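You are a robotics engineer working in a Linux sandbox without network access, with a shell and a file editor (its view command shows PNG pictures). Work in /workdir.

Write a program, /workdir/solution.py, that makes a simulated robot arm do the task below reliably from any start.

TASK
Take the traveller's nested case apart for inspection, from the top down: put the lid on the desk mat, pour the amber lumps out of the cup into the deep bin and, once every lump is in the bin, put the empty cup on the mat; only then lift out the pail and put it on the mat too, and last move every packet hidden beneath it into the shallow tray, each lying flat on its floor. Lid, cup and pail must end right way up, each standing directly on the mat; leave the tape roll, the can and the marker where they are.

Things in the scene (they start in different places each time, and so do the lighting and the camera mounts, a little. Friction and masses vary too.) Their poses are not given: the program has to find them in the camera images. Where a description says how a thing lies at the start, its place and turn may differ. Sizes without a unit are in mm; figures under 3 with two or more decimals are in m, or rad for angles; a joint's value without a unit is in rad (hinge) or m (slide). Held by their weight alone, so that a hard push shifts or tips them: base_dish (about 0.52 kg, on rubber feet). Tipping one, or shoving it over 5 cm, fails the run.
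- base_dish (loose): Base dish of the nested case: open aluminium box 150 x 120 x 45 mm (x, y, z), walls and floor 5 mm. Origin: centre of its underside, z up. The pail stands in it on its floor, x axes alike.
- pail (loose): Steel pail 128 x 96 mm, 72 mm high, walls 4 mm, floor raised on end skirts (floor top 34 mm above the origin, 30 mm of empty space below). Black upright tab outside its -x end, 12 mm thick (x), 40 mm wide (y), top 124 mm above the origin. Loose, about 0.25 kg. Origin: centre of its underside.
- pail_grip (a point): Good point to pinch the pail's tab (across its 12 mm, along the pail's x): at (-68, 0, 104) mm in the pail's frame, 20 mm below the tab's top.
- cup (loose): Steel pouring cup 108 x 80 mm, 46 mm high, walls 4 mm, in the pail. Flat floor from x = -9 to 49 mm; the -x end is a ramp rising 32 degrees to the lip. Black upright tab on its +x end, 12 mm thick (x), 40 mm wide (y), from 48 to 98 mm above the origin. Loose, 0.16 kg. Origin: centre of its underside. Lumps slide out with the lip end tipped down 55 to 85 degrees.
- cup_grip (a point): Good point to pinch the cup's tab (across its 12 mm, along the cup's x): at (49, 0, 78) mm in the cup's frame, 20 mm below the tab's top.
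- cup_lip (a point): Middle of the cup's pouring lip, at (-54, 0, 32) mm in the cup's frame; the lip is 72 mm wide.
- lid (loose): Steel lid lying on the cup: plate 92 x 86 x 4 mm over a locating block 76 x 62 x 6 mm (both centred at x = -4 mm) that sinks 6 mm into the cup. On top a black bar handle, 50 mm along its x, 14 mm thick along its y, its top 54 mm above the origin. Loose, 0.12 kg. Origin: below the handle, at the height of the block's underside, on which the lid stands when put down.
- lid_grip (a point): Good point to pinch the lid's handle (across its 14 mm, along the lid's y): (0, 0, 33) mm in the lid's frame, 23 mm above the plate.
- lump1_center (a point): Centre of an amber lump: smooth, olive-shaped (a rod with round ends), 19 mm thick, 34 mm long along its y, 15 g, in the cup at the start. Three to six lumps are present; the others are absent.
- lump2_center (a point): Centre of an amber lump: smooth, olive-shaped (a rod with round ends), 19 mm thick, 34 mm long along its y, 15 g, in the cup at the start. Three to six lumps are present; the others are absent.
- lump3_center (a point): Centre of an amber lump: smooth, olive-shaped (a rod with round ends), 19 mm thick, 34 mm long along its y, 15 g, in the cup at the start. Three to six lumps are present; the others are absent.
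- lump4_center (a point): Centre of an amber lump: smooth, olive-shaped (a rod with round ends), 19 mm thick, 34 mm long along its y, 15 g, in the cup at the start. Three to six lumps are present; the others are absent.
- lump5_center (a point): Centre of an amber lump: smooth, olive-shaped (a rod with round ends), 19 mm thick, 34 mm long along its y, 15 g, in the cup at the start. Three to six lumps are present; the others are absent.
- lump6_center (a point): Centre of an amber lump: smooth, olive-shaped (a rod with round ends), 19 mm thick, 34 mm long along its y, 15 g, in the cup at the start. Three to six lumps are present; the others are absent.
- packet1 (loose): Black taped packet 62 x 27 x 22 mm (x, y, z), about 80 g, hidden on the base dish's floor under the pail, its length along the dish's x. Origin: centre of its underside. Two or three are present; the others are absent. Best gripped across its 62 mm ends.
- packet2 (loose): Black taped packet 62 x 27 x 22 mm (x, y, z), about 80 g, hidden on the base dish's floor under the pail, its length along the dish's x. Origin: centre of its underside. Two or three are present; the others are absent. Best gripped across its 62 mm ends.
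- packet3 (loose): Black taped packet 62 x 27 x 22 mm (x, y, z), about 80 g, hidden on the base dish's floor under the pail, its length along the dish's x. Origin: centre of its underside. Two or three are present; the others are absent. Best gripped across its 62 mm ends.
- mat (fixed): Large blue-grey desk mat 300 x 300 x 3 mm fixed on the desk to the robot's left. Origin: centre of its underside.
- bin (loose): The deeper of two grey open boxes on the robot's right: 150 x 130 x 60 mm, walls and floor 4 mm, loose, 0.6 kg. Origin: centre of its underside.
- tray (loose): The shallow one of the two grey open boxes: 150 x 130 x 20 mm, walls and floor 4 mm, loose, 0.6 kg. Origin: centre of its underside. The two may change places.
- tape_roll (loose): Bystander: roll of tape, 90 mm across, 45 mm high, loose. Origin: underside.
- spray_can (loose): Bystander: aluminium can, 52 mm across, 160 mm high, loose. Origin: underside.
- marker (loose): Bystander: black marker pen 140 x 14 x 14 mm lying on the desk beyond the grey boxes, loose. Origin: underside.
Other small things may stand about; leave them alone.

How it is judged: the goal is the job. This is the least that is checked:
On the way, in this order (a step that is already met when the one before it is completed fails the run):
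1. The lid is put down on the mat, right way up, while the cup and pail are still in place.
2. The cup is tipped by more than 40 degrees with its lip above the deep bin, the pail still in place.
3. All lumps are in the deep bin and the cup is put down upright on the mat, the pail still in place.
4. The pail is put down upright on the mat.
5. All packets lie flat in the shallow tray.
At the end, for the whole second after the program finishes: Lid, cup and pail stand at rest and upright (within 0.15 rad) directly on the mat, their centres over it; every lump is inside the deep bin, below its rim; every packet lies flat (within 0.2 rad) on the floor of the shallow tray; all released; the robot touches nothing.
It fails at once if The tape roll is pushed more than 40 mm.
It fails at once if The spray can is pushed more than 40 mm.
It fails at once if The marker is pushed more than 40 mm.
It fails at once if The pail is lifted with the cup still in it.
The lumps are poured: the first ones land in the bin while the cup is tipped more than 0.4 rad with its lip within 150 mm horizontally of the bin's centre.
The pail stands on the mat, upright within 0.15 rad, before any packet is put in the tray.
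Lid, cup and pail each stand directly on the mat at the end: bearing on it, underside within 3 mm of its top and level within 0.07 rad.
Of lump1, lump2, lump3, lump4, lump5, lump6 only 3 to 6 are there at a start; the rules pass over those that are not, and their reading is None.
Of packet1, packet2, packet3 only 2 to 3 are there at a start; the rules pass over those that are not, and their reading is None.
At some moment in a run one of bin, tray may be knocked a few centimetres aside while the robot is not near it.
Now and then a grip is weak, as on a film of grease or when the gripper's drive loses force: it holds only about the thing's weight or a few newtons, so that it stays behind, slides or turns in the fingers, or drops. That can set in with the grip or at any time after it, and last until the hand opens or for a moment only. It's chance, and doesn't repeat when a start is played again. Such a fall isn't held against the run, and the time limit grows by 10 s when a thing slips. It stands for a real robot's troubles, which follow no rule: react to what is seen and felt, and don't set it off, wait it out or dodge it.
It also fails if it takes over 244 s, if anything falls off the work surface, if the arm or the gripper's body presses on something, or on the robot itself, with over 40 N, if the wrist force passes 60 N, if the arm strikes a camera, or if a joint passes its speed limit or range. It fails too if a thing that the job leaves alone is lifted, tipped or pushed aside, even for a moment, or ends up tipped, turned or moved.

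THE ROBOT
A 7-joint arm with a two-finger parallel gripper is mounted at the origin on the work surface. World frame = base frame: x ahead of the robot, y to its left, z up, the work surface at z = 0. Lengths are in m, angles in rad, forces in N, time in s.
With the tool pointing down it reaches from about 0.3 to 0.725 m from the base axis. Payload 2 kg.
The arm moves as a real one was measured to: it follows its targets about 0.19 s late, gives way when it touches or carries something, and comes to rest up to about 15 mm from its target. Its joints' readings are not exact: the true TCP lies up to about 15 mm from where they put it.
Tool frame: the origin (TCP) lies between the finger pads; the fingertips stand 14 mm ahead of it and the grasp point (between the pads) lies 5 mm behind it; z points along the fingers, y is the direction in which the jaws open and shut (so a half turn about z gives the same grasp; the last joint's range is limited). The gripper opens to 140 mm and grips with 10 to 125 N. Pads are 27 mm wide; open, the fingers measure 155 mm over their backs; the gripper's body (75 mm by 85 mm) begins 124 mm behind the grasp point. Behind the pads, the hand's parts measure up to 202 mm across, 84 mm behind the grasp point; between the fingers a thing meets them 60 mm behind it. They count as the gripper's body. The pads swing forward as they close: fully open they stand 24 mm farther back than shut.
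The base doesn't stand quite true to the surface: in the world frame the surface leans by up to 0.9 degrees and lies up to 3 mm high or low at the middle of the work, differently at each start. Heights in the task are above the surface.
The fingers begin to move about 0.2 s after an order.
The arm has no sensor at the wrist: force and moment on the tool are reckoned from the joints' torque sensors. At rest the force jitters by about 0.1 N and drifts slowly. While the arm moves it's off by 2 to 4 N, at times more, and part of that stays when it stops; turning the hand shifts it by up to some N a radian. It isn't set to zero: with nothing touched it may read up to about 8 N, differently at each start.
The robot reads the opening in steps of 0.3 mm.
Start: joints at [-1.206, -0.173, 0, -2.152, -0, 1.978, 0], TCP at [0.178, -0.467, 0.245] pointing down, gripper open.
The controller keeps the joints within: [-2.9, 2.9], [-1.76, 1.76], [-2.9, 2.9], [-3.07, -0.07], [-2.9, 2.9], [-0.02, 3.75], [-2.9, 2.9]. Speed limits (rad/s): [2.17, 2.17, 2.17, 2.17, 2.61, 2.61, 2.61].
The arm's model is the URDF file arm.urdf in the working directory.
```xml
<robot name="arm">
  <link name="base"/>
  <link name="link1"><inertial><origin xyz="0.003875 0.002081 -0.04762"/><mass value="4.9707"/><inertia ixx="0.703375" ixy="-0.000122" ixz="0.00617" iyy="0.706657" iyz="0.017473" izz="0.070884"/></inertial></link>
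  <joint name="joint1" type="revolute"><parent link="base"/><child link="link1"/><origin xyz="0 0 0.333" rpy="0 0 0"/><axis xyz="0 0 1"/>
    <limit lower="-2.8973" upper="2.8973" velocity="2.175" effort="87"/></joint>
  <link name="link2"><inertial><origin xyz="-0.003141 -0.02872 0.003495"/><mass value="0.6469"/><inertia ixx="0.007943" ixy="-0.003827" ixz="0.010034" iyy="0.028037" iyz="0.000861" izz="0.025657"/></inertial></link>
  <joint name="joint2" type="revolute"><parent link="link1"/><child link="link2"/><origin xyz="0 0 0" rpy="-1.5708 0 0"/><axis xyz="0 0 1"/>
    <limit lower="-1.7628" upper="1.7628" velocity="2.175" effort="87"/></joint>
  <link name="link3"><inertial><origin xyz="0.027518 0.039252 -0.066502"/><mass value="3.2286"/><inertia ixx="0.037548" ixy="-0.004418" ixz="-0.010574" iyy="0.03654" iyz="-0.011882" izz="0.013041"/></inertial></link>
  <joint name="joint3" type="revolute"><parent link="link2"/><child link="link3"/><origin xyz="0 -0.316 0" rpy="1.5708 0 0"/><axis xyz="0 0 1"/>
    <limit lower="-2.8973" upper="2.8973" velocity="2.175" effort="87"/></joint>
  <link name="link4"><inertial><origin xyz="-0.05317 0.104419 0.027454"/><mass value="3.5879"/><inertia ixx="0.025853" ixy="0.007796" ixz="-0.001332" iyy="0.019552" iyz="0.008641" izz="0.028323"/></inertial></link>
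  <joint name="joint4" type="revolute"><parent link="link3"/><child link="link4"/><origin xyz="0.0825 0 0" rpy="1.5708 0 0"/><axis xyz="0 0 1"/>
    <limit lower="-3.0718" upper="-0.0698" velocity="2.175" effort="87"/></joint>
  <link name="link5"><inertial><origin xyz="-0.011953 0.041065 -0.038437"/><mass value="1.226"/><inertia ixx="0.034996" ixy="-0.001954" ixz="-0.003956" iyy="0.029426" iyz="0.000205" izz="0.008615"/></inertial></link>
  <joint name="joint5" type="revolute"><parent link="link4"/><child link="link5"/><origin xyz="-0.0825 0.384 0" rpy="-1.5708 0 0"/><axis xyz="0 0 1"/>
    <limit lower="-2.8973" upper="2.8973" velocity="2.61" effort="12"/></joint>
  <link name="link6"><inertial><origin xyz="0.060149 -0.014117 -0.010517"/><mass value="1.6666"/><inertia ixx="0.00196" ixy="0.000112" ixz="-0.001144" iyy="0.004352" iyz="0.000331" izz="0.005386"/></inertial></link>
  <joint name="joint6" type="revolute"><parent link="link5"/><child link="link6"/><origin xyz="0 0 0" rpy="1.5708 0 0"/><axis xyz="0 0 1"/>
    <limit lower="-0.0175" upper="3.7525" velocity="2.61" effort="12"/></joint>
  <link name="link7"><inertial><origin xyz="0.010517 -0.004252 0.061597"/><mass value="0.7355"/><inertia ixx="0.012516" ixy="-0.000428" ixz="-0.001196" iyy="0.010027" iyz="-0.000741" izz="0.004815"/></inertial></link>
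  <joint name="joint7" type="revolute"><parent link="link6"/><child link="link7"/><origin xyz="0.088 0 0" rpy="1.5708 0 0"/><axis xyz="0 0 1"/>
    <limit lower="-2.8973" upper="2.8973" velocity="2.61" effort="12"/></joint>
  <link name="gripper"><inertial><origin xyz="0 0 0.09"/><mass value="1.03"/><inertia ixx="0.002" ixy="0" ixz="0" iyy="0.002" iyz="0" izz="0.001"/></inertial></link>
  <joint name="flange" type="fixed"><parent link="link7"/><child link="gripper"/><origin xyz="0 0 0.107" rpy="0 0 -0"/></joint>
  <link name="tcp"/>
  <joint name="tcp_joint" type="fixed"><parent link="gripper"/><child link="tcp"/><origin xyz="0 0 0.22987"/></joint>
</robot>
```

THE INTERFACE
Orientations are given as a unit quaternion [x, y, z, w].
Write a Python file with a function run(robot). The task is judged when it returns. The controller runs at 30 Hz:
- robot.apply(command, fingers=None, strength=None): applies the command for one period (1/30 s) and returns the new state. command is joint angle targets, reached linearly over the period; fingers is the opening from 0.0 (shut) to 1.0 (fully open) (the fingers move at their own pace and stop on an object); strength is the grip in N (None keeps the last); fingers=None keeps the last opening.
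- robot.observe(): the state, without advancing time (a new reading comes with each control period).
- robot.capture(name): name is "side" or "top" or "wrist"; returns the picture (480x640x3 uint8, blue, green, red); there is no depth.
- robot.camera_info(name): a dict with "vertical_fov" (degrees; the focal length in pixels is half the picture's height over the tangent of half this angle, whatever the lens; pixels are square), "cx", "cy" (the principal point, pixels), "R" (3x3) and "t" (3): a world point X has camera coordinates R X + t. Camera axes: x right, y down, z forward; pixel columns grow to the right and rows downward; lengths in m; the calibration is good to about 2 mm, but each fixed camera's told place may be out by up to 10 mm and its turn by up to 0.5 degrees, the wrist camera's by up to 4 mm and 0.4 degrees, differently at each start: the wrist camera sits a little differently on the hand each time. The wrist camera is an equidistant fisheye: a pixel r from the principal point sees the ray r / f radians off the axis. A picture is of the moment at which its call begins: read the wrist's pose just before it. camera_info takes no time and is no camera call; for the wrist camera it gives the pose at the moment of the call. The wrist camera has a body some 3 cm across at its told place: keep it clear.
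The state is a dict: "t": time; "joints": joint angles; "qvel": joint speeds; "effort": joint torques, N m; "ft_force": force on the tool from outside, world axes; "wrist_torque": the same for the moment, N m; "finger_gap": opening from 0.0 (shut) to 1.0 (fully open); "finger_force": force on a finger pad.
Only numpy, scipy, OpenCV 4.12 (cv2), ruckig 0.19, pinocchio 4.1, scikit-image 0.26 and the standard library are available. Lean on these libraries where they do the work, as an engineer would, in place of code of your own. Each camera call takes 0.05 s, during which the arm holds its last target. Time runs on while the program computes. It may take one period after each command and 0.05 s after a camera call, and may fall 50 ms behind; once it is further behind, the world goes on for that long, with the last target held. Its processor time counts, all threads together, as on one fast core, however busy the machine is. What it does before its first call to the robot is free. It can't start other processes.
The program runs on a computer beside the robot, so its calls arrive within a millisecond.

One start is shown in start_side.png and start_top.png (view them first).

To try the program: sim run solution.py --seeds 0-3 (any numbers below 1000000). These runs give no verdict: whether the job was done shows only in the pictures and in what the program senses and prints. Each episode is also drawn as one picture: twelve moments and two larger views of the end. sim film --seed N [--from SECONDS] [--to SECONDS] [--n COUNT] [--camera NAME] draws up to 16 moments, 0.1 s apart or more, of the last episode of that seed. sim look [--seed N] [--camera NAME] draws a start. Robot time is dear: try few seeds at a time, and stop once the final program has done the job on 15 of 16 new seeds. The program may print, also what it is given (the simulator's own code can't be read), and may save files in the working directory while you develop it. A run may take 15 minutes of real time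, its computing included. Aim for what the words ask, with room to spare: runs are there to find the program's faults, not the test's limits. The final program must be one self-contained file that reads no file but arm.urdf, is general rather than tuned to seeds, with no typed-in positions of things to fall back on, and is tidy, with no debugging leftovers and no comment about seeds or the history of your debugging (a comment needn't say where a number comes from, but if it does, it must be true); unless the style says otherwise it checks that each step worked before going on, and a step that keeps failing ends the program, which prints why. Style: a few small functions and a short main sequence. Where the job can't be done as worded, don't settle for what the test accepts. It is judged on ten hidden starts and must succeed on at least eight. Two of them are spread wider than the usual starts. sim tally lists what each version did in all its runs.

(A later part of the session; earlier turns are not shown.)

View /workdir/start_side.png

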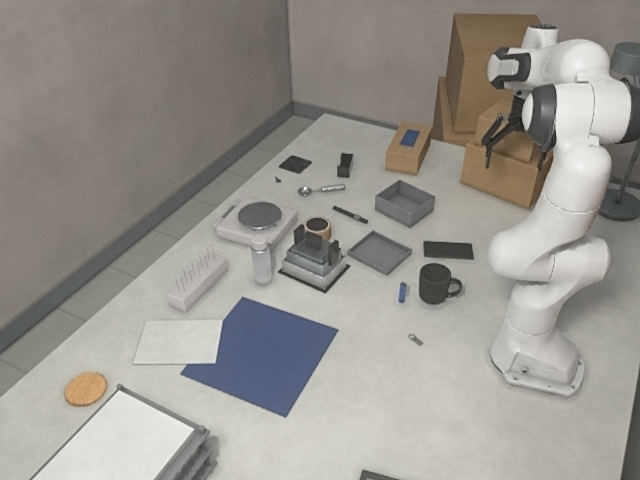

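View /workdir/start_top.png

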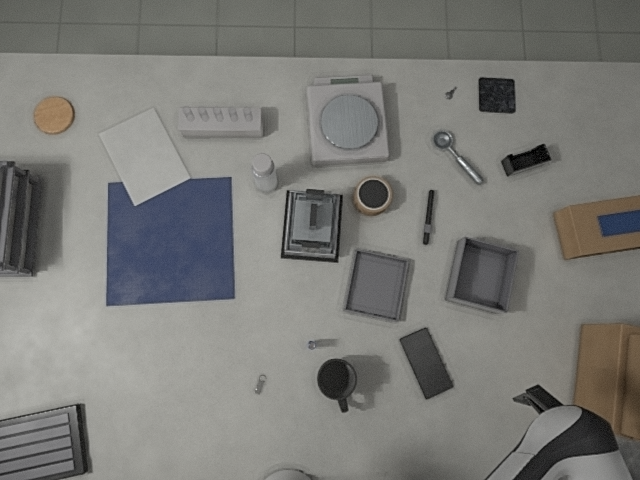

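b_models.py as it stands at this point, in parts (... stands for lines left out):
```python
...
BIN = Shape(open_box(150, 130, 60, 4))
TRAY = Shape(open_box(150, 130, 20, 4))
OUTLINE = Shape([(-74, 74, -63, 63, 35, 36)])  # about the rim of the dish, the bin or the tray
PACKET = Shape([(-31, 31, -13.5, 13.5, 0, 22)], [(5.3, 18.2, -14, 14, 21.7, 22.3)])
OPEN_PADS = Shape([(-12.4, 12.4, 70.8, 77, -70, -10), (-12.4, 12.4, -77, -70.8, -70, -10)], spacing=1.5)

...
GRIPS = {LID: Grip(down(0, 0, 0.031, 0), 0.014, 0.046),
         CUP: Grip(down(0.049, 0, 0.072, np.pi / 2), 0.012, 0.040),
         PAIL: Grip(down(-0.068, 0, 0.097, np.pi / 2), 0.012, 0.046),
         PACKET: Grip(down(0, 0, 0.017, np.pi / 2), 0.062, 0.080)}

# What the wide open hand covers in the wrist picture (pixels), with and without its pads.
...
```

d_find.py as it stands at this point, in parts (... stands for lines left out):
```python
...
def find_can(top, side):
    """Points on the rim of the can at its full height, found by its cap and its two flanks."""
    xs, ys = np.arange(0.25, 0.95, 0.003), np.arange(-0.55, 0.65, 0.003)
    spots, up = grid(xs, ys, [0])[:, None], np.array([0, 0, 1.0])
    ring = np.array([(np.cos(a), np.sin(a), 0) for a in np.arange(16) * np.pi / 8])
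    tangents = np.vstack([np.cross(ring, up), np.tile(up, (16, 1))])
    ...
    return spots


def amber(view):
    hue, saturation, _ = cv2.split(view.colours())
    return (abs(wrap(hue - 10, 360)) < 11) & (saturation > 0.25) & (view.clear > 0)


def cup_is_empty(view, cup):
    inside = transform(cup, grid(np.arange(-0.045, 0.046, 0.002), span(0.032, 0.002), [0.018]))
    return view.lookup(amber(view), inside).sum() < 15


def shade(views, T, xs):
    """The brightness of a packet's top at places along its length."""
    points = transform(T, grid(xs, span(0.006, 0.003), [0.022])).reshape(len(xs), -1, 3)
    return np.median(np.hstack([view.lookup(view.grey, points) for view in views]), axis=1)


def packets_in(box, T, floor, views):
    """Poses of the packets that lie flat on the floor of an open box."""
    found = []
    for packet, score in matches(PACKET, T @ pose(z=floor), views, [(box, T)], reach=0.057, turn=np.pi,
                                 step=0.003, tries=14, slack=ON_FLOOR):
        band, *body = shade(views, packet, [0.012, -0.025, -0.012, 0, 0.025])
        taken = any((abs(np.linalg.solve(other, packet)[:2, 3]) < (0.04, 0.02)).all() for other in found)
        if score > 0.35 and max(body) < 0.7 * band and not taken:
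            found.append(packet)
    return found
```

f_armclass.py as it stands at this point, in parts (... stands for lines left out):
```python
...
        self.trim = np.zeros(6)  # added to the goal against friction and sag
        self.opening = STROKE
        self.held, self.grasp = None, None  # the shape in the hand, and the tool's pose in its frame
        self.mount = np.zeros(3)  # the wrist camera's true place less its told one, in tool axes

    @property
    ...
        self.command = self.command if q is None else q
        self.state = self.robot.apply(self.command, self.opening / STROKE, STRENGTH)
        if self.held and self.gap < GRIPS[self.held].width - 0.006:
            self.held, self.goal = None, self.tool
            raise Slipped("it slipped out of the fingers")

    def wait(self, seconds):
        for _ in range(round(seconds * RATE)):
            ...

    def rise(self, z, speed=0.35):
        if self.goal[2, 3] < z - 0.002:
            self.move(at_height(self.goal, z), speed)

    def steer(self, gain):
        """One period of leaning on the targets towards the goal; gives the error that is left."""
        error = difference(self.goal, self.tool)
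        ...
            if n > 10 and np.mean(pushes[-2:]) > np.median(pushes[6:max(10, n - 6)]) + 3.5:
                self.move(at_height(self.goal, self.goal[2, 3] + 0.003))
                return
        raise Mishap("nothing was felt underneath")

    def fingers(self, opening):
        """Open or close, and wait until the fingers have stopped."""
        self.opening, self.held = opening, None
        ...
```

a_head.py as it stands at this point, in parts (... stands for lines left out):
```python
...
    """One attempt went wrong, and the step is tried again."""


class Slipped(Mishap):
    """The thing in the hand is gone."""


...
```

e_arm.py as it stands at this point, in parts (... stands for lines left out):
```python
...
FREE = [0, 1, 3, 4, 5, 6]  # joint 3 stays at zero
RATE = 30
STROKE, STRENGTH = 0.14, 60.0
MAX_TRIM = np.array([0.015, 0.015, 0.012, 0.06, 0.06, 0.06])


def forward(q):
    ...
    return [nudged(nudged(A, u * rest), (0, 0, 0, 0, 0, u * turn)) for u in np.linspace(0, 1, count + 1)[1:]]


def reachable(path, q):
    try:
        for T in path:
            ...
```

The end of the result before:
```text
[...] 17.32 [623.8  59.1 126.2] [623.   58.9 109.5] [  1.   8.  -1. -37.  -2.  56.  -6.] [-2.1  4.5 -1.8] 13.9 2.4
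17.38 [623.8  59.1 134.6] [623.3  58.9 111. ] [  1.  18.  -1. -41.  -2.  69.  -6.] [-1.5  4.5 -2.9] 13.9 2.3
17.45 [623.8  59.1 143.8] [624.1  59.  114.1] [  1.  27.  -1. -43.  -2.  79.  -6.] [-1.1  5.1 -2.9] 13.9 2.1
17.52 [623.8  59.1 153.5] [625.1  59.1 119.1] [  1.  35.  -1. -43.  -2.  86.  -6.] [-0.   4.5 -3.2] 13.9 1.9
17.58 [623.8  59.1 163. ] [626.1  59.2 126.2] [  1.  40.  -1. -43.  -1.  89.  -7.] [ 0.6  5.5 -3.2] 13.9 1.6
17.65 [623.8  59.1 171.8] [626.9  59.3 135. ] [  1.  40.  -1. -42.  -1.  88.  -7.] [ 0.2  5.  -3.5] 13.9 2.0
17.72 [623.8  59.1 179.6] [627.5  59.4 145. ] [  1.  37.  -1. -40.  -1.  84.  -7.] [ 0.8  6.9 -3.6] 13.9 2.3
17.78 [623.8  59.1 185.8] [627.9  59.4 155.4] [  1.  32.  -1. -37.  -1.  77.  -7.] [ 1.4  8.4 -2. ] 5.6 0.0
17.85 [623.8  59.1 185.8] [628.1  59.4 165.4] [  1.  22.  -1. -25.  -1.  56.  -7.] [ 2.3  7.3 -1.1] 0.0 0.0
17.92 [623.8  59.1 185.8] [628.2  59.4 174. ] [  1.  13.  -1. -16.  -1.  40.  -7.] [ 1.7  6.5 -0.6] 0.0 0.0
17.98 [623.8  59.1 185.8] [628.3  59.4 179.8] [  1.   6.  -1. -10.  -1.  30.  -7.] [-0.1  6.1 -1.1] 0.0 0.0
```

```bash
cd /workdir; cat > t11.py <<'E'
exec(open('ld.py').read())
ims=[]
for tag,m,ts,g in (('r1868025',[-.0002,-.0006,.0015],(94.7,116.6,131.7),pose(.432,-.04,.003,0)),('r1873443',[.0007,-.0004,-.0031],(88.8,108.7,141.7),pose(.514,-.18,0,.4))):
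    L,V=views_of(tag,np.array(m));tt=np.array([s[3]['t'] for s in L['shots']])
    for t in ts:
        v=V[abs(tt-t).argmin()];F=matches(TRAY,g,[v],reach=.03,step=.002,turn=.1,rise=.008,tries=8)
        print([(show(T),round(q,2)) for T,q in F[:3]]);ims.append(draw(v,[(TRAY,F[0][0])]))
sheet(ims)
E
python t11.py
```

View /workdir/m.png

```text
[('(430.3 -36.9 -5.4 yaw -0.014 tilt 0.000)', np.float64(0.64)), ('(433.5 -40.0 3.8 yaw -0.017 tilt 0.000)', np.float64(0.61)), ('(429.6 -36.0 3.1 yaw -0.014 tilt 0.000)', np.float64(0.6))]
[('(430.4 -35.2 -2.4 yaw -0.012 tilt 0.001)', np.float64(0.78)), ('(429.3 -35.8 4.4 yaw -0.007 tilt 0.000)', np.float64(0.7)), ('(426.3 -39.0 -3.9 yaw -0.014 tilt 0.001)', np.float64(0.66))]
[('(427.4 -41.4 -3.4 yaw -0.011 tilt 0.001)', np.float64(0.62)), ('(427.3 -45.6 -3.2 yaw -0.011 tilt 0.001)', np.float64(0.61)), ('(427.4 -45.6 -2.9 yaw -0.011 tilt 0.001)', np.float64(0.61))]
[('(517.5 -178.0 8.3 yaw 0.402 tilt 0.002)', np.float64(0.83)), ('(514.0 -178.3 -1.0 yaw 0.402 tilt 0.001)', np.float64(0.82)), ('(517.6 -176.8 -0.8 yaw 0.401 tilt 0.001)', np.float64(0.81))]
[('(517.9 -176.7 -0.7 yaw 0.401 tilt 0.001)', np.float64(0.82)), ('(517.5 -178.1 8.6 yaw 0.402 tilt 0.001)', np.float64(0.81)), ('(521.2 -176.4 8.9 yaw 0.400 tilt 0.001)', np.float64(0.8))]
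[('(518.9 -178.7 -7.0 yaw 0.401 tilt 0.001)', np.float64(0.72)), ('(520.3 -182.3 -6.7 yaw 0.401 tilt 0.001)', np.float64(0.68)), ('(520.9 -181.6 4.9 yaw 0.399 tilt 0.000)', np.float64(0.66))]
```

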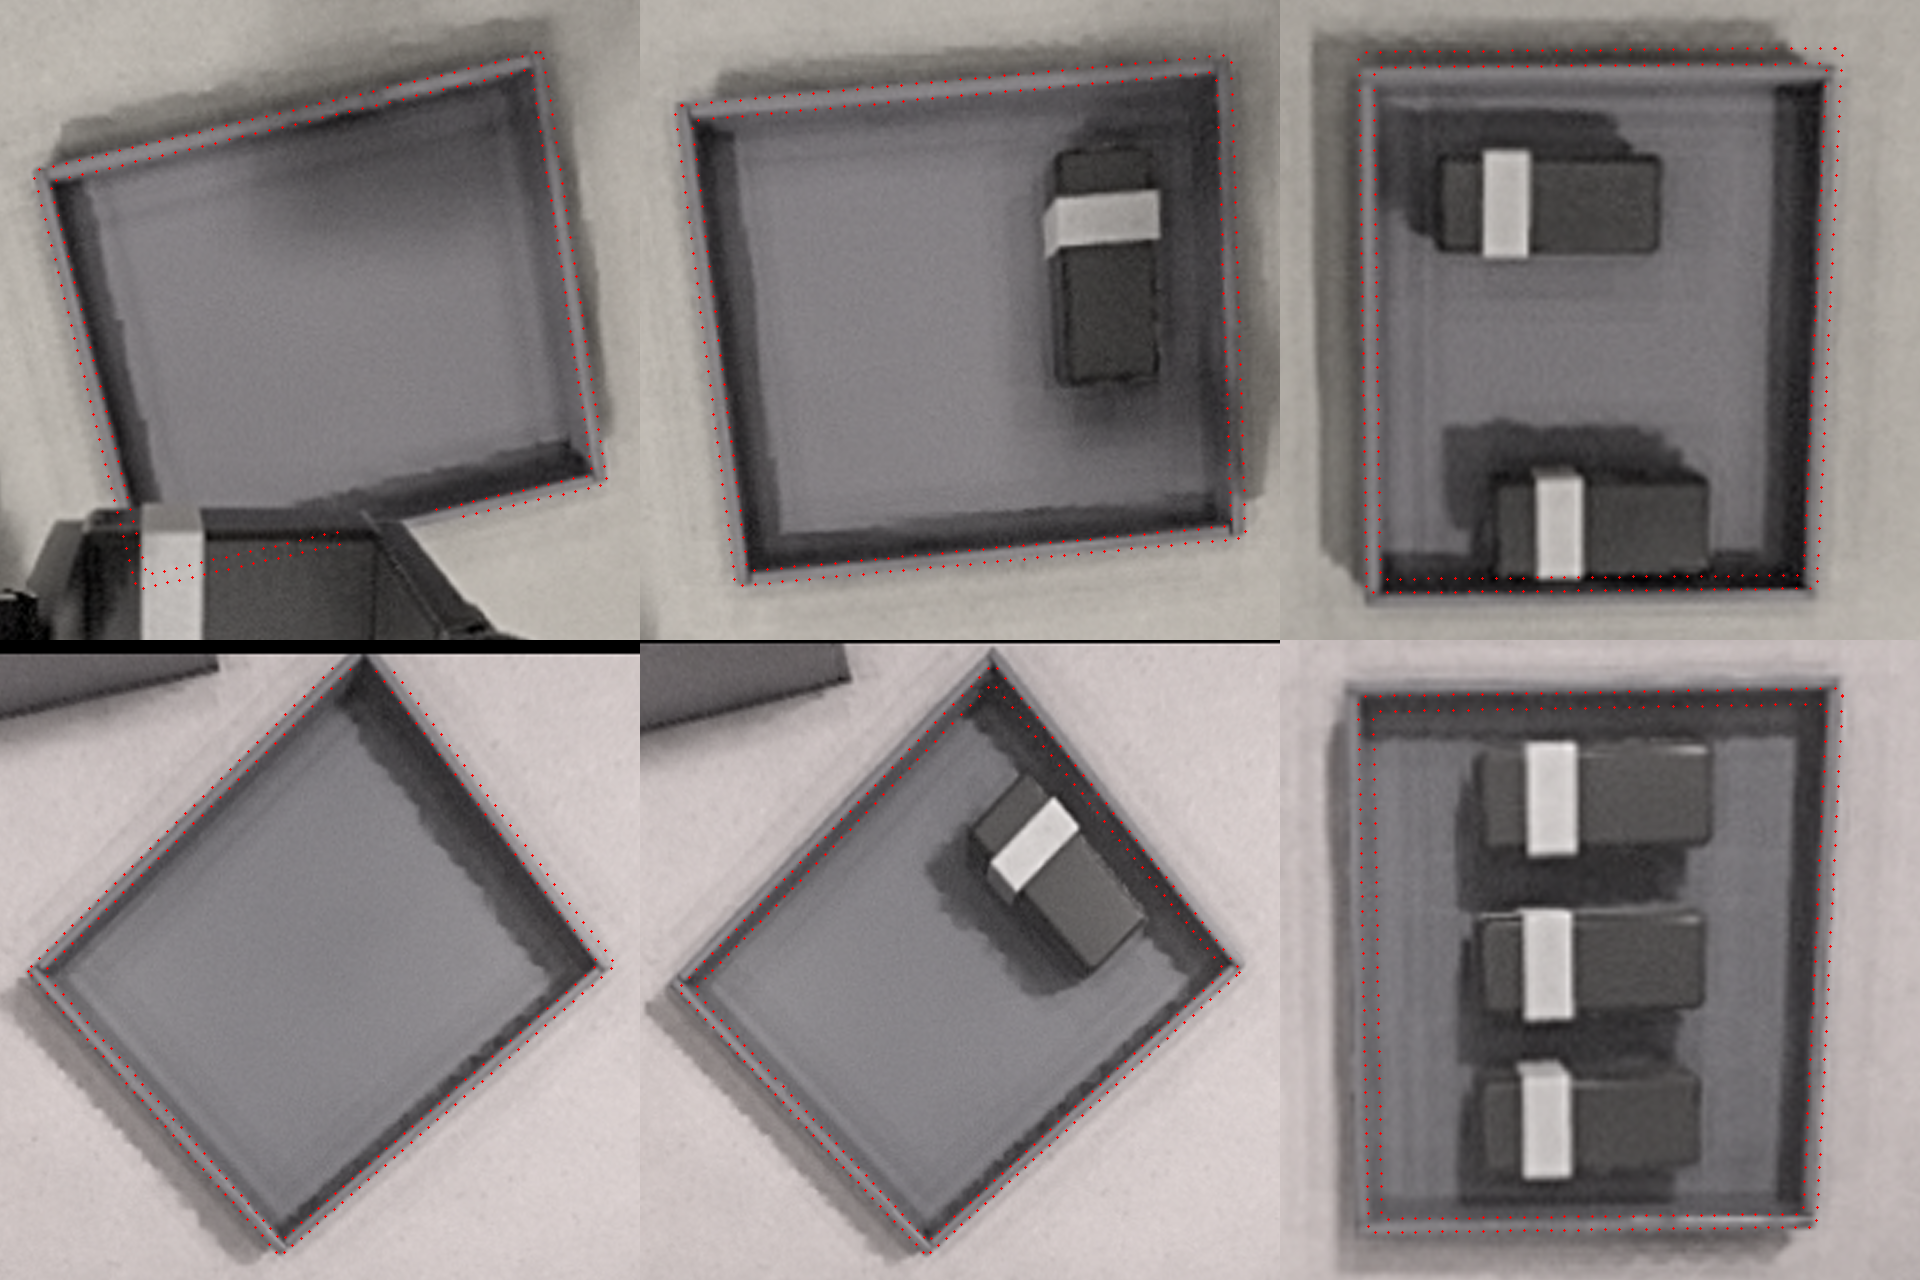

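```bash
cd /workdir; python - <<'E'
s=open('b_models.py').read()
s=s.replace("[(5.3, 18.2, -14, 14, 21.7, 22.3)])","[(5.3, 18.2, -14, 14, -0.3, 22.3)])  # its band stands for a handle\nLUMP = Shape([(-17, 17, -9.5, 9.5, 0, 19)])")
s=s.replace("0.062, 0.080)}","0.062, 0.080),\n         LUMP: Grip(down(0, 0, 0.017, 0), 0.019, 0.034)}")
open('b_models.py','w').write(s)

s=open('c_vision.py').read()
a=s.index('    def support(');b=s.index('def quality')
s=s[:a]+'''    def support(self, points, normals, tolerance, shifts=np.zeros((1, 3))):
        """Per shift and point: 1 on an edge of the right direction, falling to 0 at the tolerance."""
        K = np.array([[self.f, 0, self.centre[0]], [0, self.f, self.centre[1]], [0, 0, 1]])
        fixed, moved = np.float32(K @ (points @ self.R.T + self.t).T), np.float32(K @ self.R @ shifts.T)
        u, v, w = (a + b[:, None] for a, b in zip(fixed, moved))
        k = np.rint(np.arctan2(normals[:, 1], normals[:, 0]) * BINS / np.pi) % BINS
        height = self.grey.shape[0]
        rows = np.clip(v / w, 0, height - 1) + np.float32(k * height)
        distance = cv2.remap(self.distance.reshape(BINS * height, -1), u / w, rows, cv2.INTER_NEAREST, borderValue=99)
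        return np.maximum(0, 1 - distance / tolerance)


'''+s[b:]
s=s.replace("found = np.concatenate([v.support(v.project(o[0]), o[1], 2.5) for v, o in zip(views, outlines)])","found = np.concatenate([[]] + [v.support(*o[:2], 2.5)[0] for v, o in zip(views, outlines) if len(o[0])])")
a=s.index("            c = np.float32(points[some]");b=s.index("    return scores")
s=s[:a]+"            scores[row] += view.support(points[some], normals[some], tolerance, shifts).mean(1)\n"+s[b:]
a=s.index('def locate(')
s=s[:a]+'''def locate(shape, guesses, views, screens=(), **search):
    """The best fitting pose near any of the guesses, and its quality."""
    return max((matches(shape, T, views, screens, **search)[0] for T in guesses), key=lambda fit: fit[1])


def rock(shape, T, views, screens):
    """Improve a rough pose of a tumbled thing by trying it tipped a little each way."""
    middle = pose(*shape.middle)
    for angle, step in ((0.15, 0.004), (0.08, 0.002), (0.04, 0.002)):
        shifts, options = grid(*[span(3 * step, step)] * 2, span(4 * step, 2 * step)), []
        for turn in np.vstack([np.zeros(3), np.eye(3), -np.eye(3)]) * angle:
            X = nudged(T @ middle, np.r_[0, 0, 0, turn]) @ np.linalg.inv(middle)
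            scores = scan(shape, X, shifts, [0], views, screens, 2 + 500 * step)[0]
            options.append((scores.max(), nudged(X, np.r_[shifts[scores.argmax()], 0, 0, 0])))
        T = max(options, key=lambda option: option[0])[1]
    T = refine(shape, T, views, screens, TUMBLED)
    return T, quality(shape, T, views, screens)


def rummage(shape, place, views, screens, attitudes, heights, count=12):
    """Fitted poses, the best first, of a thing lying about a place at any heading."""
    shifts, turns = grid(span(0.11, 0.005), span(0.11, 0.005), heights), np.arange(42) * np.pi / 21
    rough = []
    for pitch, roll in attitudes:
        T = pose(pitch=pitch, roll=roll) @ pose(*-shape.middle)
        T = pose(*place[:2, 3], place[2, 3] - transform(T, shape.corners)[:, 2].min()) @ T
        rough += peaks(scan(shape, T, shifts, turns, views, screens, 5.0, 60), T, shifts, turns, 6, 0.022, 0.4)
    best = sorted(rough, key=lambda fit: -fit[1])[:count]
    return sorted((rock(shape, T, views, screens) for T, _ in best), key=lambda fit: -fit[1])


'''
open('c_vision.py','w').write(s)

s=open('d_find.py').read()
a=s.index("    spots, up = grid(xs");b=s.index("def blobs")
s=s[:a]+'''    ring, up = np.array([(np.cos(a), np.sin(a), 0) for a in np.arange(16) * np.pi / 8]), np.array([0, 0, 1.0])
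    tangents = np.vstack([np.cross(ring, up), np.tile(up, (16, 1))])

    def support(view, x, strip):
        middle = np.array([x, strip.mean(), 0])
        across = np.cross(middle - view.eye, up)
        flanks = [z * up + way * across / np.linalg.norm(across)
                  for way in (-0.026, 0.026) for z in np.linspace(0.01, 0.12, 8)]
        points = middle + np.vstack([0.019 * ring + 0.16 * up, flanks])
        return view.support(points, view.normals(points, tangents), 2.5, grid([0], strip - middle[1], [0])).mean(1)

    above, aside = (np.block([[support(view, x, strip) for strip in np.array_split(ys, 6)] for x in xs])
                    for view in (top, side))
    best = (above * cv2.dilate(aside, np.ones((15, 15)))).argmax()
    return grid(xs, ys, [0.16])[best] + 0.036 * ring


'''+s[b:]
a=s.index('def amber')
s=s[:a]+'''def amber(view):
    """Where the picture shows lumps, which are redder than tape and cardboard."""
    hue, saturation, _ = cv2.split(view.colours())
    hue, mask = wrap(hue, 360), np.zeros(view.grey.shape, np.uint8)
    for u, v in (patch.T for patch in blobs((abs(hue - 20) < 25) & (saturation > 0.22) & (view.clear > 0))):
        mask[v, u] = np.median(hue[v, u]) < 21
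    return mask


def cup_is_empty(view, cup):
    inside = transform(cup, grid(span(0.044, 0.002), span(0.032, 0.002), [0.018]))
    return view.lookup(amber(view), inside).sum() < 25


def stray_lumps(view, level, containers):
    """Rough places of the lumps in view that are in none of the containers."""
    strays = []
    for patch in blobs(amber(view)):
        points = view.on_plane(patch, level + 0.01)
        centre = points.mean(0)
        area = len(patch) * ((view.R @ centre + view.t)[2] / view.f) ** 2
        inside = any(Shape([np.ravel([s.lo.min(0), s.hi.max(0)], "F") * 1000]).hides(T, view.eye, centre[None])[0]
                     for s, T in containers)
        if 2.5e-4 < area < 5e-3 and 0.25 < np.linalg.norm(centre) < 0.8 and not inside:
            strays.append(pose(*centre))
    return strays


def lump_near(place, views, floors):
    """The pose of a lump near a place, lying on one of the floors, with room for the fingers."""
    masks, axis, best = [amber(view) for view in views], span(0.05, 0.001), (0.6, None)
    for z, yaw in itertools.product(floors, np.arange(12) * np.pi / 12):
        frame = pose(*place[:2, 3], z, yaw)
        cells = transform(frame, grid(axis, axis, [0.0095]))
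        seen = np.prod([view.lookup(mask, cells) for view, mask in zip(views, masks)], axis=0)
        seen = np.float32(seen).reshape(len(axis), -1)
        score = cv2.blur(seen, (17, 31)) - 0.3 * cv2.blur(seen, (45, 31))
        row, col = np.unravel_index(score.argmax(), score.shape)
        if score.max() > best[0]:
            best = score.max(), frame @ pose(axis[row], axis[col])
    return best[1]


def banded(views, T):
    """Whether the upper faces of a packet at T would be dark, with the pale band across them."""
    along = transform(T, grid([0.012, -0.025, -0.012, 0, 0.025], [0], [0.011]))
    band, *body = np.mean([view.lookup(view.grey, along + (0, 0, 0.011)) for view in views], axis=0)
    return max(body) < 0.7 * band


def distinct_packets(fits, views):
    found = []
    for T, score in fits:
        middle = (T @ pose(z=0.011))[:, 3]
        taken = any((abs(np.linalg.solve(X, middle)[:3] - PACKET.middle) < (0.04, 0.018, 0.018)).all() for X in found)
        if score > 0.38 and banded(views, T) and not taken:
            found.append(T @ pose(z=0.022, roll=np.pi) if T[2, 2] < 0 else T)
    return found


def packets_in(box, T, views):
    """Poses of the packets on the floor of the dish or the tray, taken to lie flat."""
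    return distinct_packets(matches(PACKET, T @ pose(z=box.hi[0, 2]), views, [(box, T)], reach=0.057, turn=np.pi,
                                    step=0.003, tries=14, slack=ON_FLOOR), views)


def lies_flat_in(box, T, packet, views):
    """Whether a packet is within the walls of the dish or the tray, on its broad side on the floor."""
    corners = transform(np.linalg.solve(T, packet), PACKET.corners)
    on_side = upright(packet) @ pose(y=0.011, z=0.0135, roll=np.pi / 2)
    flat, side = (locate(PACKET, [X], views, [(box, T)], reach=0.004, rise=0.008, tries=3)[1] for X in (packet, on_side))
    note('flat', round(flat, 2), round(side, 2), corners.max(0), corners.min(0))
    within = (abs(corners[:, :2]) < box.hi[0, :2] + 0.001).all() and corners[:, 2].max() < 0.04
    return within and tilt_of(packet) < 0.15 and flat > side


'''
open('d_find.py','w').write(s)

s=open('f_armclass.py').read()
a=s.index('    def steer(');b=s.index('    def fingers')
s=s[:a]+'''    def feed(self, T, axis, speed, push):
        """Creep along an axis to T under feedback from the joints; tell whether something stopped it."""
        aim, forces, touched = forward(self.command), [], False
        for n in range(5 * RATE):
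            error = difference(T, self.tool)
            ahead = error[:3] @ axis
            if ahead < 0.001:
                break
            aim = nudged(aim, 0.08 * error - np.r_[max(0, 0.08 * ahead - speed / RATE) * axis, 0, 0, 0])
            self.tick(inverse(aim, self.command))
            forces.append(-self.state["ft_force"] @ axis)
            if n > 10 and np.mean(forces[-2:]) > np.median(forces[6:max(10, n - 6)]) + push:
                aim, touched = nudged(aim, np.r_[-0.1 * speed * axis, 0, 0, 0]), True
                self.tick(inverse(nudged(aim, np.r_[0.05 * speed * axis, 0, 0, 0]), self.command))
                self.tick(inverse(aim, self.command))
                break
        self.wait(0.15)
        self.goal = self.tool
        self.trim = difference(aim, self.goal)
        return touched

'''+s[b:]
s=s.replace("self.move(at_height(self.goal, z), speed)","self.move(within_reach(at_height(self.goal, z)), speed)")
s=s.replace('''            self.held, self.goal = None, self.tool
            raise Slipped("it slipped out of the fingers")
''','''            self.lost, self.held, self.goal = self.load, None, forward(self.command)
            raise Mishap("it slipped out of the fingers")
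        if self.held and self.wary and self.state["finger_force"] < STRENGTH / 4:
            self.wary, self.goal = False, forward(self.command)
            raise WeakGrip("the grip went weak")
''').replace("        self.mount = np.zeros(3)","        self.wary = False  # whether a weak grip stops the move\n        self.lost = None  # the pose of a thing at the moment when it slipped out\n        self.mount = np.zeros(3)")
open('f_armclass.py','w').write(s)
s=open('a_head.py').read().replace('''class Slipped(Mishap):
    """The thing in the hand is gone."""''','''class WeakGrip(Mishap):
    """The pads have stopped pressing on the thing in the hand."""''');open('a_head.py','w').write(s)
s=open('e_arm.py').read()
s=s.replace("\nMAX_TRIM = np.array([0.015, 0.015, 0.012, 0.06, 0.06, 0.06])","")
a=s.index('def reachable')
s=s[:a]+'''def within_reach(T):
    """T, drawn in towards the base if the arm would have to be nearly straight for it."""
    limit = 0.088 + np.sqrt(0.7 ** 2 - T[2, 3] ** 2)
    return nudged(T, np.r_[T[:2, 3] * min(0, limit / np.linalg.norm(T[:2, 3]) - 1), 0, 0, 0, 0])


def straightest_elbow(path, q):
    """The elbow's largest angle along a path, or infinity if the arm cannot follow it."""
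    try:
        return max((q := inverse(T, q))[3] for T in path)
    except Mishap:
        return np.inf


'''
open('e_arm.py','w').write(s)
s=open('dbg.py').read()+"def note(*a): print('   ',*a)\n";open('dbg.py','w').write(s)
E
cat > g_task.py <<'E'
# ---------------------------------------------------------------- looking

LOOK = 0.22  # height of the empty hand for looking and travelling, clear of the can
SMALL_THINGS = 0.085  # height allowed for things on the desk that are not modelled
GOOD_FIT, SURE_FIT = 0.44, 0.56  # qualities


def tipped(*angles):
    """Pitches and rolls by each of the angles, either way."""
    return [turn for a in angles for turn in ((a, 0), (-a, 0), (0, a), (0, -a))]


class Scene:
    """What is known of the desk."""

    def __init__(self, poses, can, spots):
        self.poses, self.can, self.spots = poses, can, spots
        self.level = poses[DISH][2, 3]
        self.poured = False
        self.packets = None  # how many there are

    def others(self, shape, near):
        """The things around a pose, other than the shape."""
        return [(s, T) for s, T in self.poses.items() if s is not shape and apart(T, near) < 0.25]

    def headroom(self, shape, T):
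        """The height that the shape's underside needs at the place of T."""
        points = np.vstack([self.can] + [transform(X, s.points) for s, X in self.others(shape, T)])
        local = transform(np.linalg.inv(upright(T)), points) - shape.middle
        under = (abs(local[:, :2]) < shape.size[:2] / 2 + 0.03).all(1)
        return points[under, 2].max(initial=self.level + SMALL_THINGS) + 0.025


def vantage(T, yaw, ahead=0.03, aside=0.0):
    """A tool pose within reach from which the wrist camera sees T."""
    xy = (pose(*T[:2, 3], 0, yaw) @ pose(ahead, aside))[:2, 3]
    radius = np.linalg.norm(xy)
    return down(*xy * np.clip(radius, 0.36, 0.72) / radius, LOOK, yaw)


def handy(tool):
    """A tool pose or its half turn, whichever suits the last joint and the pouring."""
    return min(both_ways(tool), key=lambda T: abs(twist_of(T) - 0.8))


def snapshots(arm, T, yaw, asides=(-0.05, 0.03), ahead=0.03):
    """Wrist pictures of T from places side by side, taken with the hand wide open."""
    arm.rise(LOOK)
    arm.opening, pictures = STROKE, []
    for place in sorted((vantage(T, yaw, ahead, y) for y in asides), key=lambda X: apart(X, arm.goal)):
        arm.move(place)
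        pictures.append(arm.snapshot())
    return pictures


def look(arm, T, yaw, **where):
    return [arm.view(snapshot) for snapshot in snapshots(arm, T, yaw, **where)]


def look_around(arm, T):
    """Views of the surroundings of a place where something has fallen."""
    return look(arm, T, bearing(T) + np.pi / 2, asides=(-0.06, 0.06), ahead=0.08)


def survey(arm):
    top, side = arm.fixed_view("top"), arm.fixed_view("side")
    pictures = [arm.snapshot()]
    rough, deep, shallow = find_boxes(top, side)
    pictures += snapshots(arm, rough, wrap(yaw_of(rough), np.pi), (-0.08, 0.06))
    arm.calibrate(pictures)
    views = [arm.view(picture) for picture in pictures[1:]]
    case, _ = locate(CASE, both_ways(rough), views, reach=0.039, rise=0.016, step=0.003)
    case, score = locate(CASE, [case], views, rise=0.008, tries=6)
    say(arm, 'case', show(rough), show(case), score, arm.mount); pic(views, [(CASE, case)])
    if score < 0.38:
        raise Mishap("the wrist camera does not show the case")
    case = upright(case)
    shift = pose(*case[:3, 3] - rough[:3, 3])
    poses = {shape: case @ pose(z=z) for shape, z in NESTING.items()} | {BIN: shift @ deep, TRAY: shift @ shallow}
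    spots = {shape: shift @ T for shape, T in plan_mat(top).items()}
    return Scene(poses, transform(shift, find_can(top, side)), spots)


def find(arm, scene, shape):
    """Look for the lid, the cup or the pail, and note its pose; gives that and the views."""
    T, fallen = scene.poses[shape], arm.lost is not None
    place = arm.lost @ pose(*shape.middle) if fallen else T
    views = look_around(arm, place) if fallen else look(arm, T, yaw_of(handy(upright(T) @ GRIPS[shape].tool)))
    screens = scene.others(shape, place)
    fits = matches(shape, T, views, screens, reach=0.012, rise=0.008, tries=6)[:1]
    for attitudes in ([(0, 0)] + tipped(0.3), tipped(0.6, 0.9, 1.25, np.pi / 2)):
        if max(score for _, score in fits) < (SURE_FIT if fallen or len(fits) > 1 else GOOD_FIT):
            fits += rummage(shape, upright(place, scene.level), views, screens, attitudes, (0, 0.02, 0.04, 0.07))
    T, score = max(fits, key=lambda fit: fit[1])
    say(arm, 'find', show(T), score, len(fits)); pic(views, [(shape, T)], screens)
    if score < GOOD_FIT:
        raise Mishap("it is nowhere to be seen")
    scene.poses[shape], arm.lost = T, None
    return T, views


def find_box(arm, scene, box, views):
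    """Note the pose of the dish, the bin or the tray, which may have been knocked."""
    screens = [(arm.held, arm.load)] if arm.held else []
    T, _ = locate(box, [upright(scene.poses[box])], views, screens, reach=0.075, turn=0.45, step=0.003, tries=6)
    T, score = locate(box, [upright(T, scene.level)], views, screens, reach=0.016, rise=0.008, tries=8)
    say(arm, 'box', show(T), score); pic(views, [(box, T)], screens)
    if score < GOOD_FIT:
        raise Mishap("the box is not where it was")
    scene.poses[box] = upright(T)
    return scene.poses[box]


# ---------------------------------------------------------------- handling

def grasp_for(shape, T):
    """The tool's pose for a thing at T, leaning between the pads only if that has toppled."""
    T = upright(T) if tilt_of(T) < 0.08 else T
    leans = sorted(span(1.0, 0.2), key=abs)
    tools = [T @ GRIPS[shape].tool @ pose(z=0.006, pitch=a) @ pose(z=-0.006 - 0.004 * abs(a)) for a in leans]
    tool = min(tools, key=lambda X: max(0.65, np.pi - tilt_of(X)))
    if np.pi - tilt_of(tool) > 1.25:
        raise Failed("it has fallen so that the fingers cannot take it")
    return handy(tool), np.linalg.solve(T, handy(tool))


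def pick(arm, scene, shape, T):
    """Grip a thing and lift it; if the grip goes weak on the way up, put it straight back."""
    grip, (tool, grasp) = GRIPS[shape], grasp_for(shape, T)
    arm.opening, hover = grip.opening, tool @ pose(z=-0.055)
    arm.move(within_reach(at_height(hover, max(LOOK, hover[2, 3]))))
    arm.move(hover, limit=18)
    if shape is PACKET and tilt_of(T) < 0.08:
        views = [arm.view()]
        closer, score = locate(shape, [T], views, reach=0.006, slack=ON_FLOOR)
        say(arm, 'closer', difference(closer, T), score); pic(views, [(shape, closer)])
        if score > GOOD_FIT:
            tool = upright(closer) @ grasp
    if arm.feed(tool, tool[:3, 2], 0.05, 7) and np.linalg.norm(difference(tool, arm.tool)[:3]) > 0.01:
        raise Mishap("the fingers came down on something")
    before = difference(arm.tool, tool)
    arm.fingers(0.0)
    say(arm, 'grip', before, arm.gap, arm.state['finger_force'])
    if abs(arm.gap - grip.width) > 0.006:
        raise Mishap(f"the fingers closed to {arm.gap * 1000:.0f} mm")
    arm.held, arm.grasp, arm.wary, start = shape, grasp, True, arm.goal
    try:
        arm.rise(max(start[2, 3] + 0.03, safe_height(arm, scene, start)), 0.15)
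    except WeakGrip:
        arm.move(start, 0.2)
        arm.fingers(grip.opening)
        arm.lost = T
        raise
    finally:
        arm.wary = False


def safe_height(arm, scene, tool):
    """The height that a tool pose needs for the load to clear what is below."""
    T = tool @ np.linalg.inv(arm.grasp)
    return scene.headroom(arm.held, T) + tool[2, 3] - transform(T, arm.held.corners)[:, 2].min()


def carry(arm, scene, tool):
    """Take the load to above a tool pose, as low as the things on the way allow."""
    path = [arm.goal] + line(arm.goal, tool, 20)
    heights = [safe_height(arm, scene, T) for T in path]
    heights = [max(heights[max(0, k - 2):k + 3]) for k in range(len(path))]
    arm.rise(heights[0], 0.2)
    arm.follow([within_reach(at_height(T, z)) for T, z in zip(path, heights)][1:])


def put_down(arm, scene, spot):
    """Stand the load in the middle of a spot, whichever way round is easier, and give its pose."""
    tools = [T @ pose(*-arm.held.middle[:2]) @ arm.grasp for T in both_ways(spot)]
    tool = min(tools, key=lambda T: abs(twist_of(T)) / 10 + max(0.68, np.linalg.norm(T[:2, 3])))
    carry(arm, scene, tool)
    arm.move(at_height(tool, tool[2, 3] + 0.045), 0.2, 18)
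    if not arm.feed(at_height(tool, tool[2, 3] - 0.035), np.array([0, 0, -1]), 0.035, 3.5):
        raise Mishap("nothing was felt underneath")
    say(arm, 'touch', difference(arm.tool, tool))
    T = upright(arm.load)
    let_go(arm)
    return T


def let_go(arm):
    arm.fingers(GRIPS[arm.held].opening)
    arm.move(within_reach(arm.goal @ pose(z=-0.05)), 0.2)


def peek(arm, scene, box):
    """Carry the load up to the bin or the tray and see where that is now."""
    T = scene.poses[box]
    carry(arm, scene, vantage(T, bearing(T) + np.pi / 2, ahead=0.115))
    views = [arm.view()]
    return find_box(arm, scene, box, views), views


def pour_path(arm, deep):
    """Tool poses that tip the cup over the middle of the bin, at a heading the arm can manage."""
    paths = [[pose(*deep[:2, 3], deep[2, 3] + 0.082 + max(0, 0.028 - 0.05 * tip), heading)
              @ pose(0.015, pitch=-tip) @ pose(0.054) @ arm.grasp for tip in np.linspace(0, 1.3, 16)]
             for heading in bearing(deep) - np.radians([70, 80, 90, 60, 50])]
    return min(paths, key=lambda path: max(-1.2, straightest_elbow(line(arm.goal, path[0], 6) + path, arm.command)))


def pour(arm, scene):
    path = pour_path(arm, peek(arm, scene, BIN)[0])
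    carry(arm, scene, path[0])
    arm.follow(path, 0.14)
    arm.wait(0.7)
    arm.follow(path[::-1])
    view = arm.view(); pic([view], [(CUP, arm.load)])
    if not cup_is_empty(view, arm.load):
        raise Mishap("lumps are left in the cup")
    scene.poured = True


def free_slot(tray, packets):
    """A place on the tray's floor with room for a packet and the fingers at its ends."""
    slots = [tray @ pose(x, 0, 0.004, np.pi / 2) for x in (-0.042, 0.042, 0, -0.02, 0.02, -0.05, 0.05)]
    slots += [tray @ pose(x, y, 0.004) for y in (-0.039, 0.039, 0) for x in (0, -0.016, 0.016)]

    def room(slot):
        gaps = [abs(transform(np.linalg.solve(slot, T), PACKET.points)[:, :2]) - (0.048, 0.0135) for T in packets]
        return min([0.007] + [gap.max(1).min() for gap in gaps])

    return max(slots, key=room)


# ---------------------------------------------------------------- the steps

def to_mat(arm, scene, shape):
    """Stand the lid, the cup or the pail on the mat, pouring the cup out on the way."""
    if not arm.held:
        pick(arm, scene, shape, find(arm, scene, shape)[0])
    if shape is CUP and not scene.poured:
        pour(arm, scene)
    scene.poses[shape] = put_down(arm, scene, scene.spots[shape])
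    T, views = find(arm, scene, shape)
    if tilt_of(T) > 0.07 or apart(T, scene.spots[shape]) > 0.025:
        raise Mishap("it does not stand where it should")
    return views


def retrieve_lump(arm, scene, place):
    """Put a spilt lump back in the cup; tell whether there was one."""
    floors = scene.level + np.array([0, 0.004, NESTING[CUP]])
    lump = lump_near(place, look(arm, place, bearing(place)), floors)
    say(arm, 'lump', show(place), lump is not None and show(lump))
    if lump is not None:
        scene.poured = False
        pick(arm, scene, LUMP, lump)
        tool = handy(scene.poses[CUP] @ down(0.005, 0, 0.05, 0))
        carry(arm, scene, tool)
        arm.move(tool, 0.2, 18)
        let_go(arm)
    return lump is not None


def empty_cup(arm, scene):
    """Pour the cup out and stand it on the mat; spilt lumps go back in it to be poured again."""
    views = to_mat(arm, scene, CUP)
    scene.poured = all(cup_is_empty(view, scene.poses[CUP]) for view in views)
    containers = [(s, scene.poses[s]) for s in (BIN, CUP)]
    for _ in range(8):
        strays = [T for view in (views[-1], arm.fixed_view("top")) for T in stray_lumps(view, scene.level, containers)]
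        if not any(attempt("lump", retrieve_lump, arm, scene, T) for T in strays):
            break
        views, arm.lost = look(arm, scene.poses[CUP], 0, asides=(0,)), None
    if not scene.poured:
        raise Mishap("not every lump is in the bin")


def fallen_packet(arm, scene):
    """The pose of the packet that slipped out, or None if it lies flat in the dish or the tray."""
    views = look_around(arm, arm.lost)
    attitudes = [(0, 0), (0, np.pi / 2), (0, 0.7), (0, -0.7), (0.35, 0), (-0.35, 0), (0.7, 0), (-0.7, 0)]
    fits = rummage(PACKET, upright(arm.lost, scene.level), views, scene.others(PACKET, arm.lost), attitudes,
                   (0.003, 0.024), 24)
    packets = distinct_packets(fits, views)
    say(arm, 'fallen', *map(show, packets)); pic(views, [(PACKET, T) for T in packets or [arm.lost]])
    loose = [T for T in packets if not any(lies_flat_in(box, scene.poses[box], T, views) for box in (DISH, TRAY))]
    return min(loose, key=lambda T: apart(T, arm.lost), default=None)


def next_packet(arm, scene):
    """The pose of the packet to be moved next, or None if the dish is empty."""
    if arm.lost is not None:
        packet = fallen_packet(arm, scene)
        if packet is not None:
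            return packet
        arm.lost = None
    views = look(arm, scene.poses[DISH], yaw_of(handy(scene.poses[DISH] @ GRIPS[PACKET].tool)))
    packets = packets_in(DISH, find_box(arm, scene, DISH, views), views)
    say(arm, 'packets', *map(show, packets))
    if scene.packets is None and len(packets) < 2:
        raise Mishap("the dish shows fewer than two packets")
    scene.packets = scene.packets or len(packets)
    return min(packets, key=lambda T: T[1, 3], default=None)


def packets_to_tray(arm, scene):
    for _ in range(6):
        if not arm.held:
            packet = next_packet(arm, scene)
            if packet is None:
                break
            pick(arm, scene, PACKET, packet)
            arm.lost = None
        tray, views = peek(arm, scene, TRAY)
        put_down(arm, scene, free_slot(tray, packets_in(TRAY, tray, views)))
    views = look(arm, scene.poses[TRAY], wrap(yaw_of(scene.poses[TRAY]), np.pi))
    tray = find_box(arm, scene, TRAY, views)
    flat = [T for T in packets_in(TRAY, tray, views) if lies_flat_in(TRAY, tray, T, views)]
    say(arm, 'final', *[show(np.linalg.solve(tray, T)) for T in flat])
    if len(flat) < scene.packets:
        arm.lost = tray
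        raise Mishap(f"only {len(flat)} of {scene.packets} lie flat in the tray")


def attempt(name, step, arm, *args, tries=5):
    """Do a step, starting it afresh after each mishap."""
    for _ in range(tries):
        try:
            return step(arm, *args)
        except Mishap as trouble:
            print(f"{arm.state['t']:.0f} s, {name}: {trouble}")
            if not arm.held and arm.opening == 0:
                arm.fingers(min(STROKE, arm.gap + 0.016))
    raise Failed(f"the {name} step failed {tries} times")


def run(robot):
    arm = Arm(robot)
    try:
        scene = attempt("survey", survey, arm)
        attempt("lid", to_mat, arm, scene, LID)
        attempt("cup", empty_cup, arm, scene)
        attempt("pail", to_mat, arm, scene, PAIL)
        attempt("packets", packets_to_tray, arm, scene, tries=7)
        print("Done.")
    except Failed as reason:
        print(f"Stopped: {reason}")
E
cat > t12.py <<'E'
exec(open('ld.py').read())
exec(open('g_task.py').read())
for p in sorted(glob.glob('d/start*'))[:18:3]:
    d=pickle.load(open(p,'rb'));top=View(*d['top']);side=View(*d['side']);t=time.time()
    c,b,tr=find_boxes(top,side);t1=time.time();print(show(c),find_can(top,side).mean(0),stray_lumps(top,0,[]),t1-t,time.time()-t1)
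L,V=views_of('r1868025',np.array([-.0002,-.0006,.0015]));tt=np.array([s[3]['t'] for s in L['shots']])
def at(t): k=abs(tt-t).argmin();return V[k-1:k+1]
D=pose(.641,.053,.004,.082);B=pose(.5336,-.305,0,.079)
for s,t,pl,sc in((LID,27.6,pose(.47,.25),[]),(CUP,31.8,pose(.6,.1),[(DISH,D),(PAIL,D@pose(z=.005))]),(CUP,59.6,pose(.5,.3),[]),(PAIL,62.7,pose(.6,0),[(DISH,D)]),(PAIL,80.5,pose(.5,.4),[])):
  for att in([(0,0)]+tipped(.3),tipped(.6,.9,1.25,1.57)):
    t0=time.time();F=rummage(s,pl,at(t),sc,att,(0,.02,.04,.07));print([(show(T),round(float(q),2)) for T,q in F[:2]],[round(float(q),2) for T,q in F],round(time.time()-t0,1))
att=[(0, 0), (0, np.pi / 2), (0, 0.7), (0, -0.7), (0.35, 0), (-0.35, 0), (0.7, 0), (-0.7, 0)]
for t,box,X in((84.2,DISH,D),(131.7,TRAY,pose(.428,-.04,-.003,-.01))):
    t0=time.time();F=rummage(PACKET,upright(X,.003),at(t),[(box,X)],att,(.003,.024),24);P=distinct_packets(F,at(t));print([(show(T),lies_flat_in(box,X,T,at(t))) for T in P],[round(float(q),2) for T,q in F],time.time()-t0)
    print([(show(T),lies_flat_in(box,X,T,at(t))) for T in packets_in(box,X,at(t))])
print([(round(float(t)),[show(x) for x in stray_lumps(v,0,[(BIN,B)])]) for t,v in zip(tt,V) if stray_lumps(v,0,[(BIN,B)])])
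E
python t12.py
```

```text
(660.2 116.1 0.0 yaw 0.023 tilt 0.001) [0.79 0.14 0.16] [] 4.070636510848999 2.4771103858947754
(623.6 56.9 -0.0 yaw 0.103 tilt 0.001) [0.772 0.065 0.16 ] [] 3.3122808933258057 2.1595916748046875
(662.3 -70.2 0.0 yaw -0.299 tilt 0.000) [0.787 0.065 0.16 ] [] 3.66866135597229 2.040090799331665
(642.4 60.2 -0.0 yaw 0.190 tilt 0.000) [0.784 0.071 0.16 ] [] 3.6104044914245605 2.1536450386047363
(562.7 32.2 0.0 yaw -0.136 tilt 0.001) [0.787 0.038 0.16 ] [] 3.831342935562134 2.3941221237182617
(656.4 30.3 -0.0 yaw -0.349 tilt 0.001) [0.778 0.116 0.16 ] [] 3.825563907623291 2.688303232192993
[('(433.5 291.3 -2.6 yaw -0.021 tilt 0.046)', 0.71), ('(433.5 291.4 -2.7 yaw -0.021 tilt 0.046)', 0.71)] [0.71, 0.71, 0.71, 0.64, 0.6, 0.6, 0.58, 0.57, 0.57, 0.57, 0.56, 0.54] 5.9
[('(544.3 132.2 88.0 yaw -3.038 tilt 1.248)', 0.58), ('(427.6 290.4 -2.1 yaw -0.021 tilt 0.340)', 0.55)] [0.58, 0.55, 0.49, 0.47, 0.47, 0.46, 0.44, 0.43, 0.42, 0.41, 0.41, 0.0] 15.1
[('(639.2 53.2 42.7 yaw 0.077 tilt 0.042)', 0.68), ('(635.6 57.0 41.3 yaw 0.082 tilt 0.091)', 0.56)] [0.68, 0.56, 0.56, 0.55, 0.52, 0.52, 0.52, 0.5, 0.49, 0.46, 0.28, 0.13] 8.1
[('(575.0 34.0 49.4 yaw 0.084 tilt 1.713)', 0.54), ('(634.7 36.5 -6.4 yaw -1.482 tilt 0.643)', 0.51)] [0.54, 0.51, 0.51, 0.5, 0.5, 0.47, 0.45, 0.45, 0.44, 0.4, 0.38, 0.0] 15.0
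[('(565.2 285.2 4.3 yaw -0.025 tilt 0.049)', 0.59), ('(565.8 285.5 3.7 yaw -0.023 tilt 0.057)', 0.59)] [0.59, 0.59, 0.58, 0.57, 0.57, 0.56, 0.56, 0.54, 0.54, 0.52, 0.51, 0.46] 4.7
[('(538.1 262.6 32.0 yaw 2.970 tilt 1.076)', 0.51), ('(512.7 269.6 64.6 yaw 3.047 tilt 1.796)', 0.46)] [0.51, 0.46, 0.44, 0.42, 0.41, 0.41, 0.4, 0.39, 0.39, 0.37, 0.37, 0.33] 13.0
[('(642.0 53.4 7.3 yaw 0.083 tilt 0.045)', 0.74), ('(642.0 53.4 7.3 yaw 0.083 tilt 0.045)', 0.73)] [0.74, 0.73, 0.73, 0.59, 0.55, 0.54, 0.54, 0.49, 0.48, 0.45, 0.43, 0.39] 5.7
[('(630.6 80.8 54.9 yaw 0.057 tilt 1.573)', 0.42), ('(642.1 -17.0 28.4 yaw -3.062 tilt 1.584)', 0.41)] [0.42, 0.41, 0.41, 0.37, 0.32, 0.3, 0.29, 0.29, 0.0, 0.0, 0.0, 0.0] 14.3
[('(477.5 414.5 1.2 yaw -0.035 tilt 0.094)', 0.61), ('(473.5 417.0 3.2 yaw -0.039 tilt 0.044)', 0.59)] [0.61, 0.59, 0.53, 0.47, 0.46, 0.46, 0.45, 0.43, 0.41, 0.37, 0.36, 0.36] 4.9
[('(461.4 361.1 97.8 yaw 1.443 tilt 1.717)', 0.55), ('(526.9 395.5 75.8 yaw 3.137 tilt 1.712)', 0.52)] [0.55, 0.52, 0.46, 0.45, 0.44, 0.43, 0.41, 0.36, 0.31, 0.29, 0.0, 0.0] 13.1
    flat 0.71 0.6 [ 0.0339 -0.0164  0.0308] [-0.0303 -0.045   0.0017]
    flat 0.68 0.58 [0.0338 0.0139 0.0294] [-0.0287 -0.0161  0.0046]
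[('(646.5 22.8 9.3 yaw 0.087 tilt 0.109)', np.True_), ('(643.7 51.1 10.0 yaw 0.098 tilt 0.080)', np.True_)] [0.71, 0.71, 0.68, 0.67, 0.66, 0.64, 0.61, 0.59, 0.58, 0.56, 0.56, 0.56, 0.56, 0.55, 0.54, 0.53, 0.53, 0.51, 0.46, 0.44, 0.43, 0.41, 0.39, 0.37] 5.048347473144531
    flat 0.74 0.62 [ 0.0319 -0.0168  0.0273] [-0.0309 -0.0457  0.0047]
    flat 0.63 0.57 [0.0337 0.0141 0.0273] [-0.0286 -0.0141  0.0047]
[('(644.1 21.9 9.0 yaw 0.111 tilt 0.000)', np.True_), ('(643.6 53.0 9.0 yaw 0.095 tilt 0.000)', np.True_)]
    flat 0.69 0.56 [-0.0208  0.0176  0.0174] [-0.0492 -0.0456 -0.0072]
    flat 0.65 0.56 [0.0735 0.0321 0.0206] [ 0.0424 -0.0305 -0.0064]
    flat 0.43 0.41 [0.063  0.0318 0.0705] [ 0.0315 -0.0346  0.0326]
[('(393.1 -53.2 -8.9 yaw -1.595 tilt 0.040)', np.True_), ('(487.6 -40.0 -6.8 yaw -1.576 tilt 0.151)', np.False_), ('(474.5 -39.3 37.9 yaw -1.634 tilt 0.249)', np.False_)] [0.68, 0.68, 0.66, 0.65, 0.58, 0.56, 0.55, 0.55, 0.53, 0.51, 0.5, 0.5, 0.49, 0.48, 0.46, 0.45, 0.45, 0.44, 0.44, 0.44, 0.43, 0.43, 0.43, 0.38] 5.1387619972229
    flat 0.69 0.57 [-0.021   0.0162  0.0263] [-0.0491 -0.046   0.0037]
    flat 0.68 0.55 [0.0688 0.0321 0.0262] [ 0.0408 -0.0299  0.0036]
[('(392.9 -54.5 1.0 yaw -1.589 tilt 0.000)', np.True_), ('(482.8 -39.5 0.9 yaw -1.581 tilt 0.000)', np.True_)]
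[(30, ['(669.8 39.9 10.0 yaw 0.000 tilt 0.000)']), (32, ['(655.2 37.3 10.0 yaw 0.000 tilt 0.000)']), (41, ['(553.5 -173.5 10.0 yaw 0.000 tilt 0.000)'])]
```

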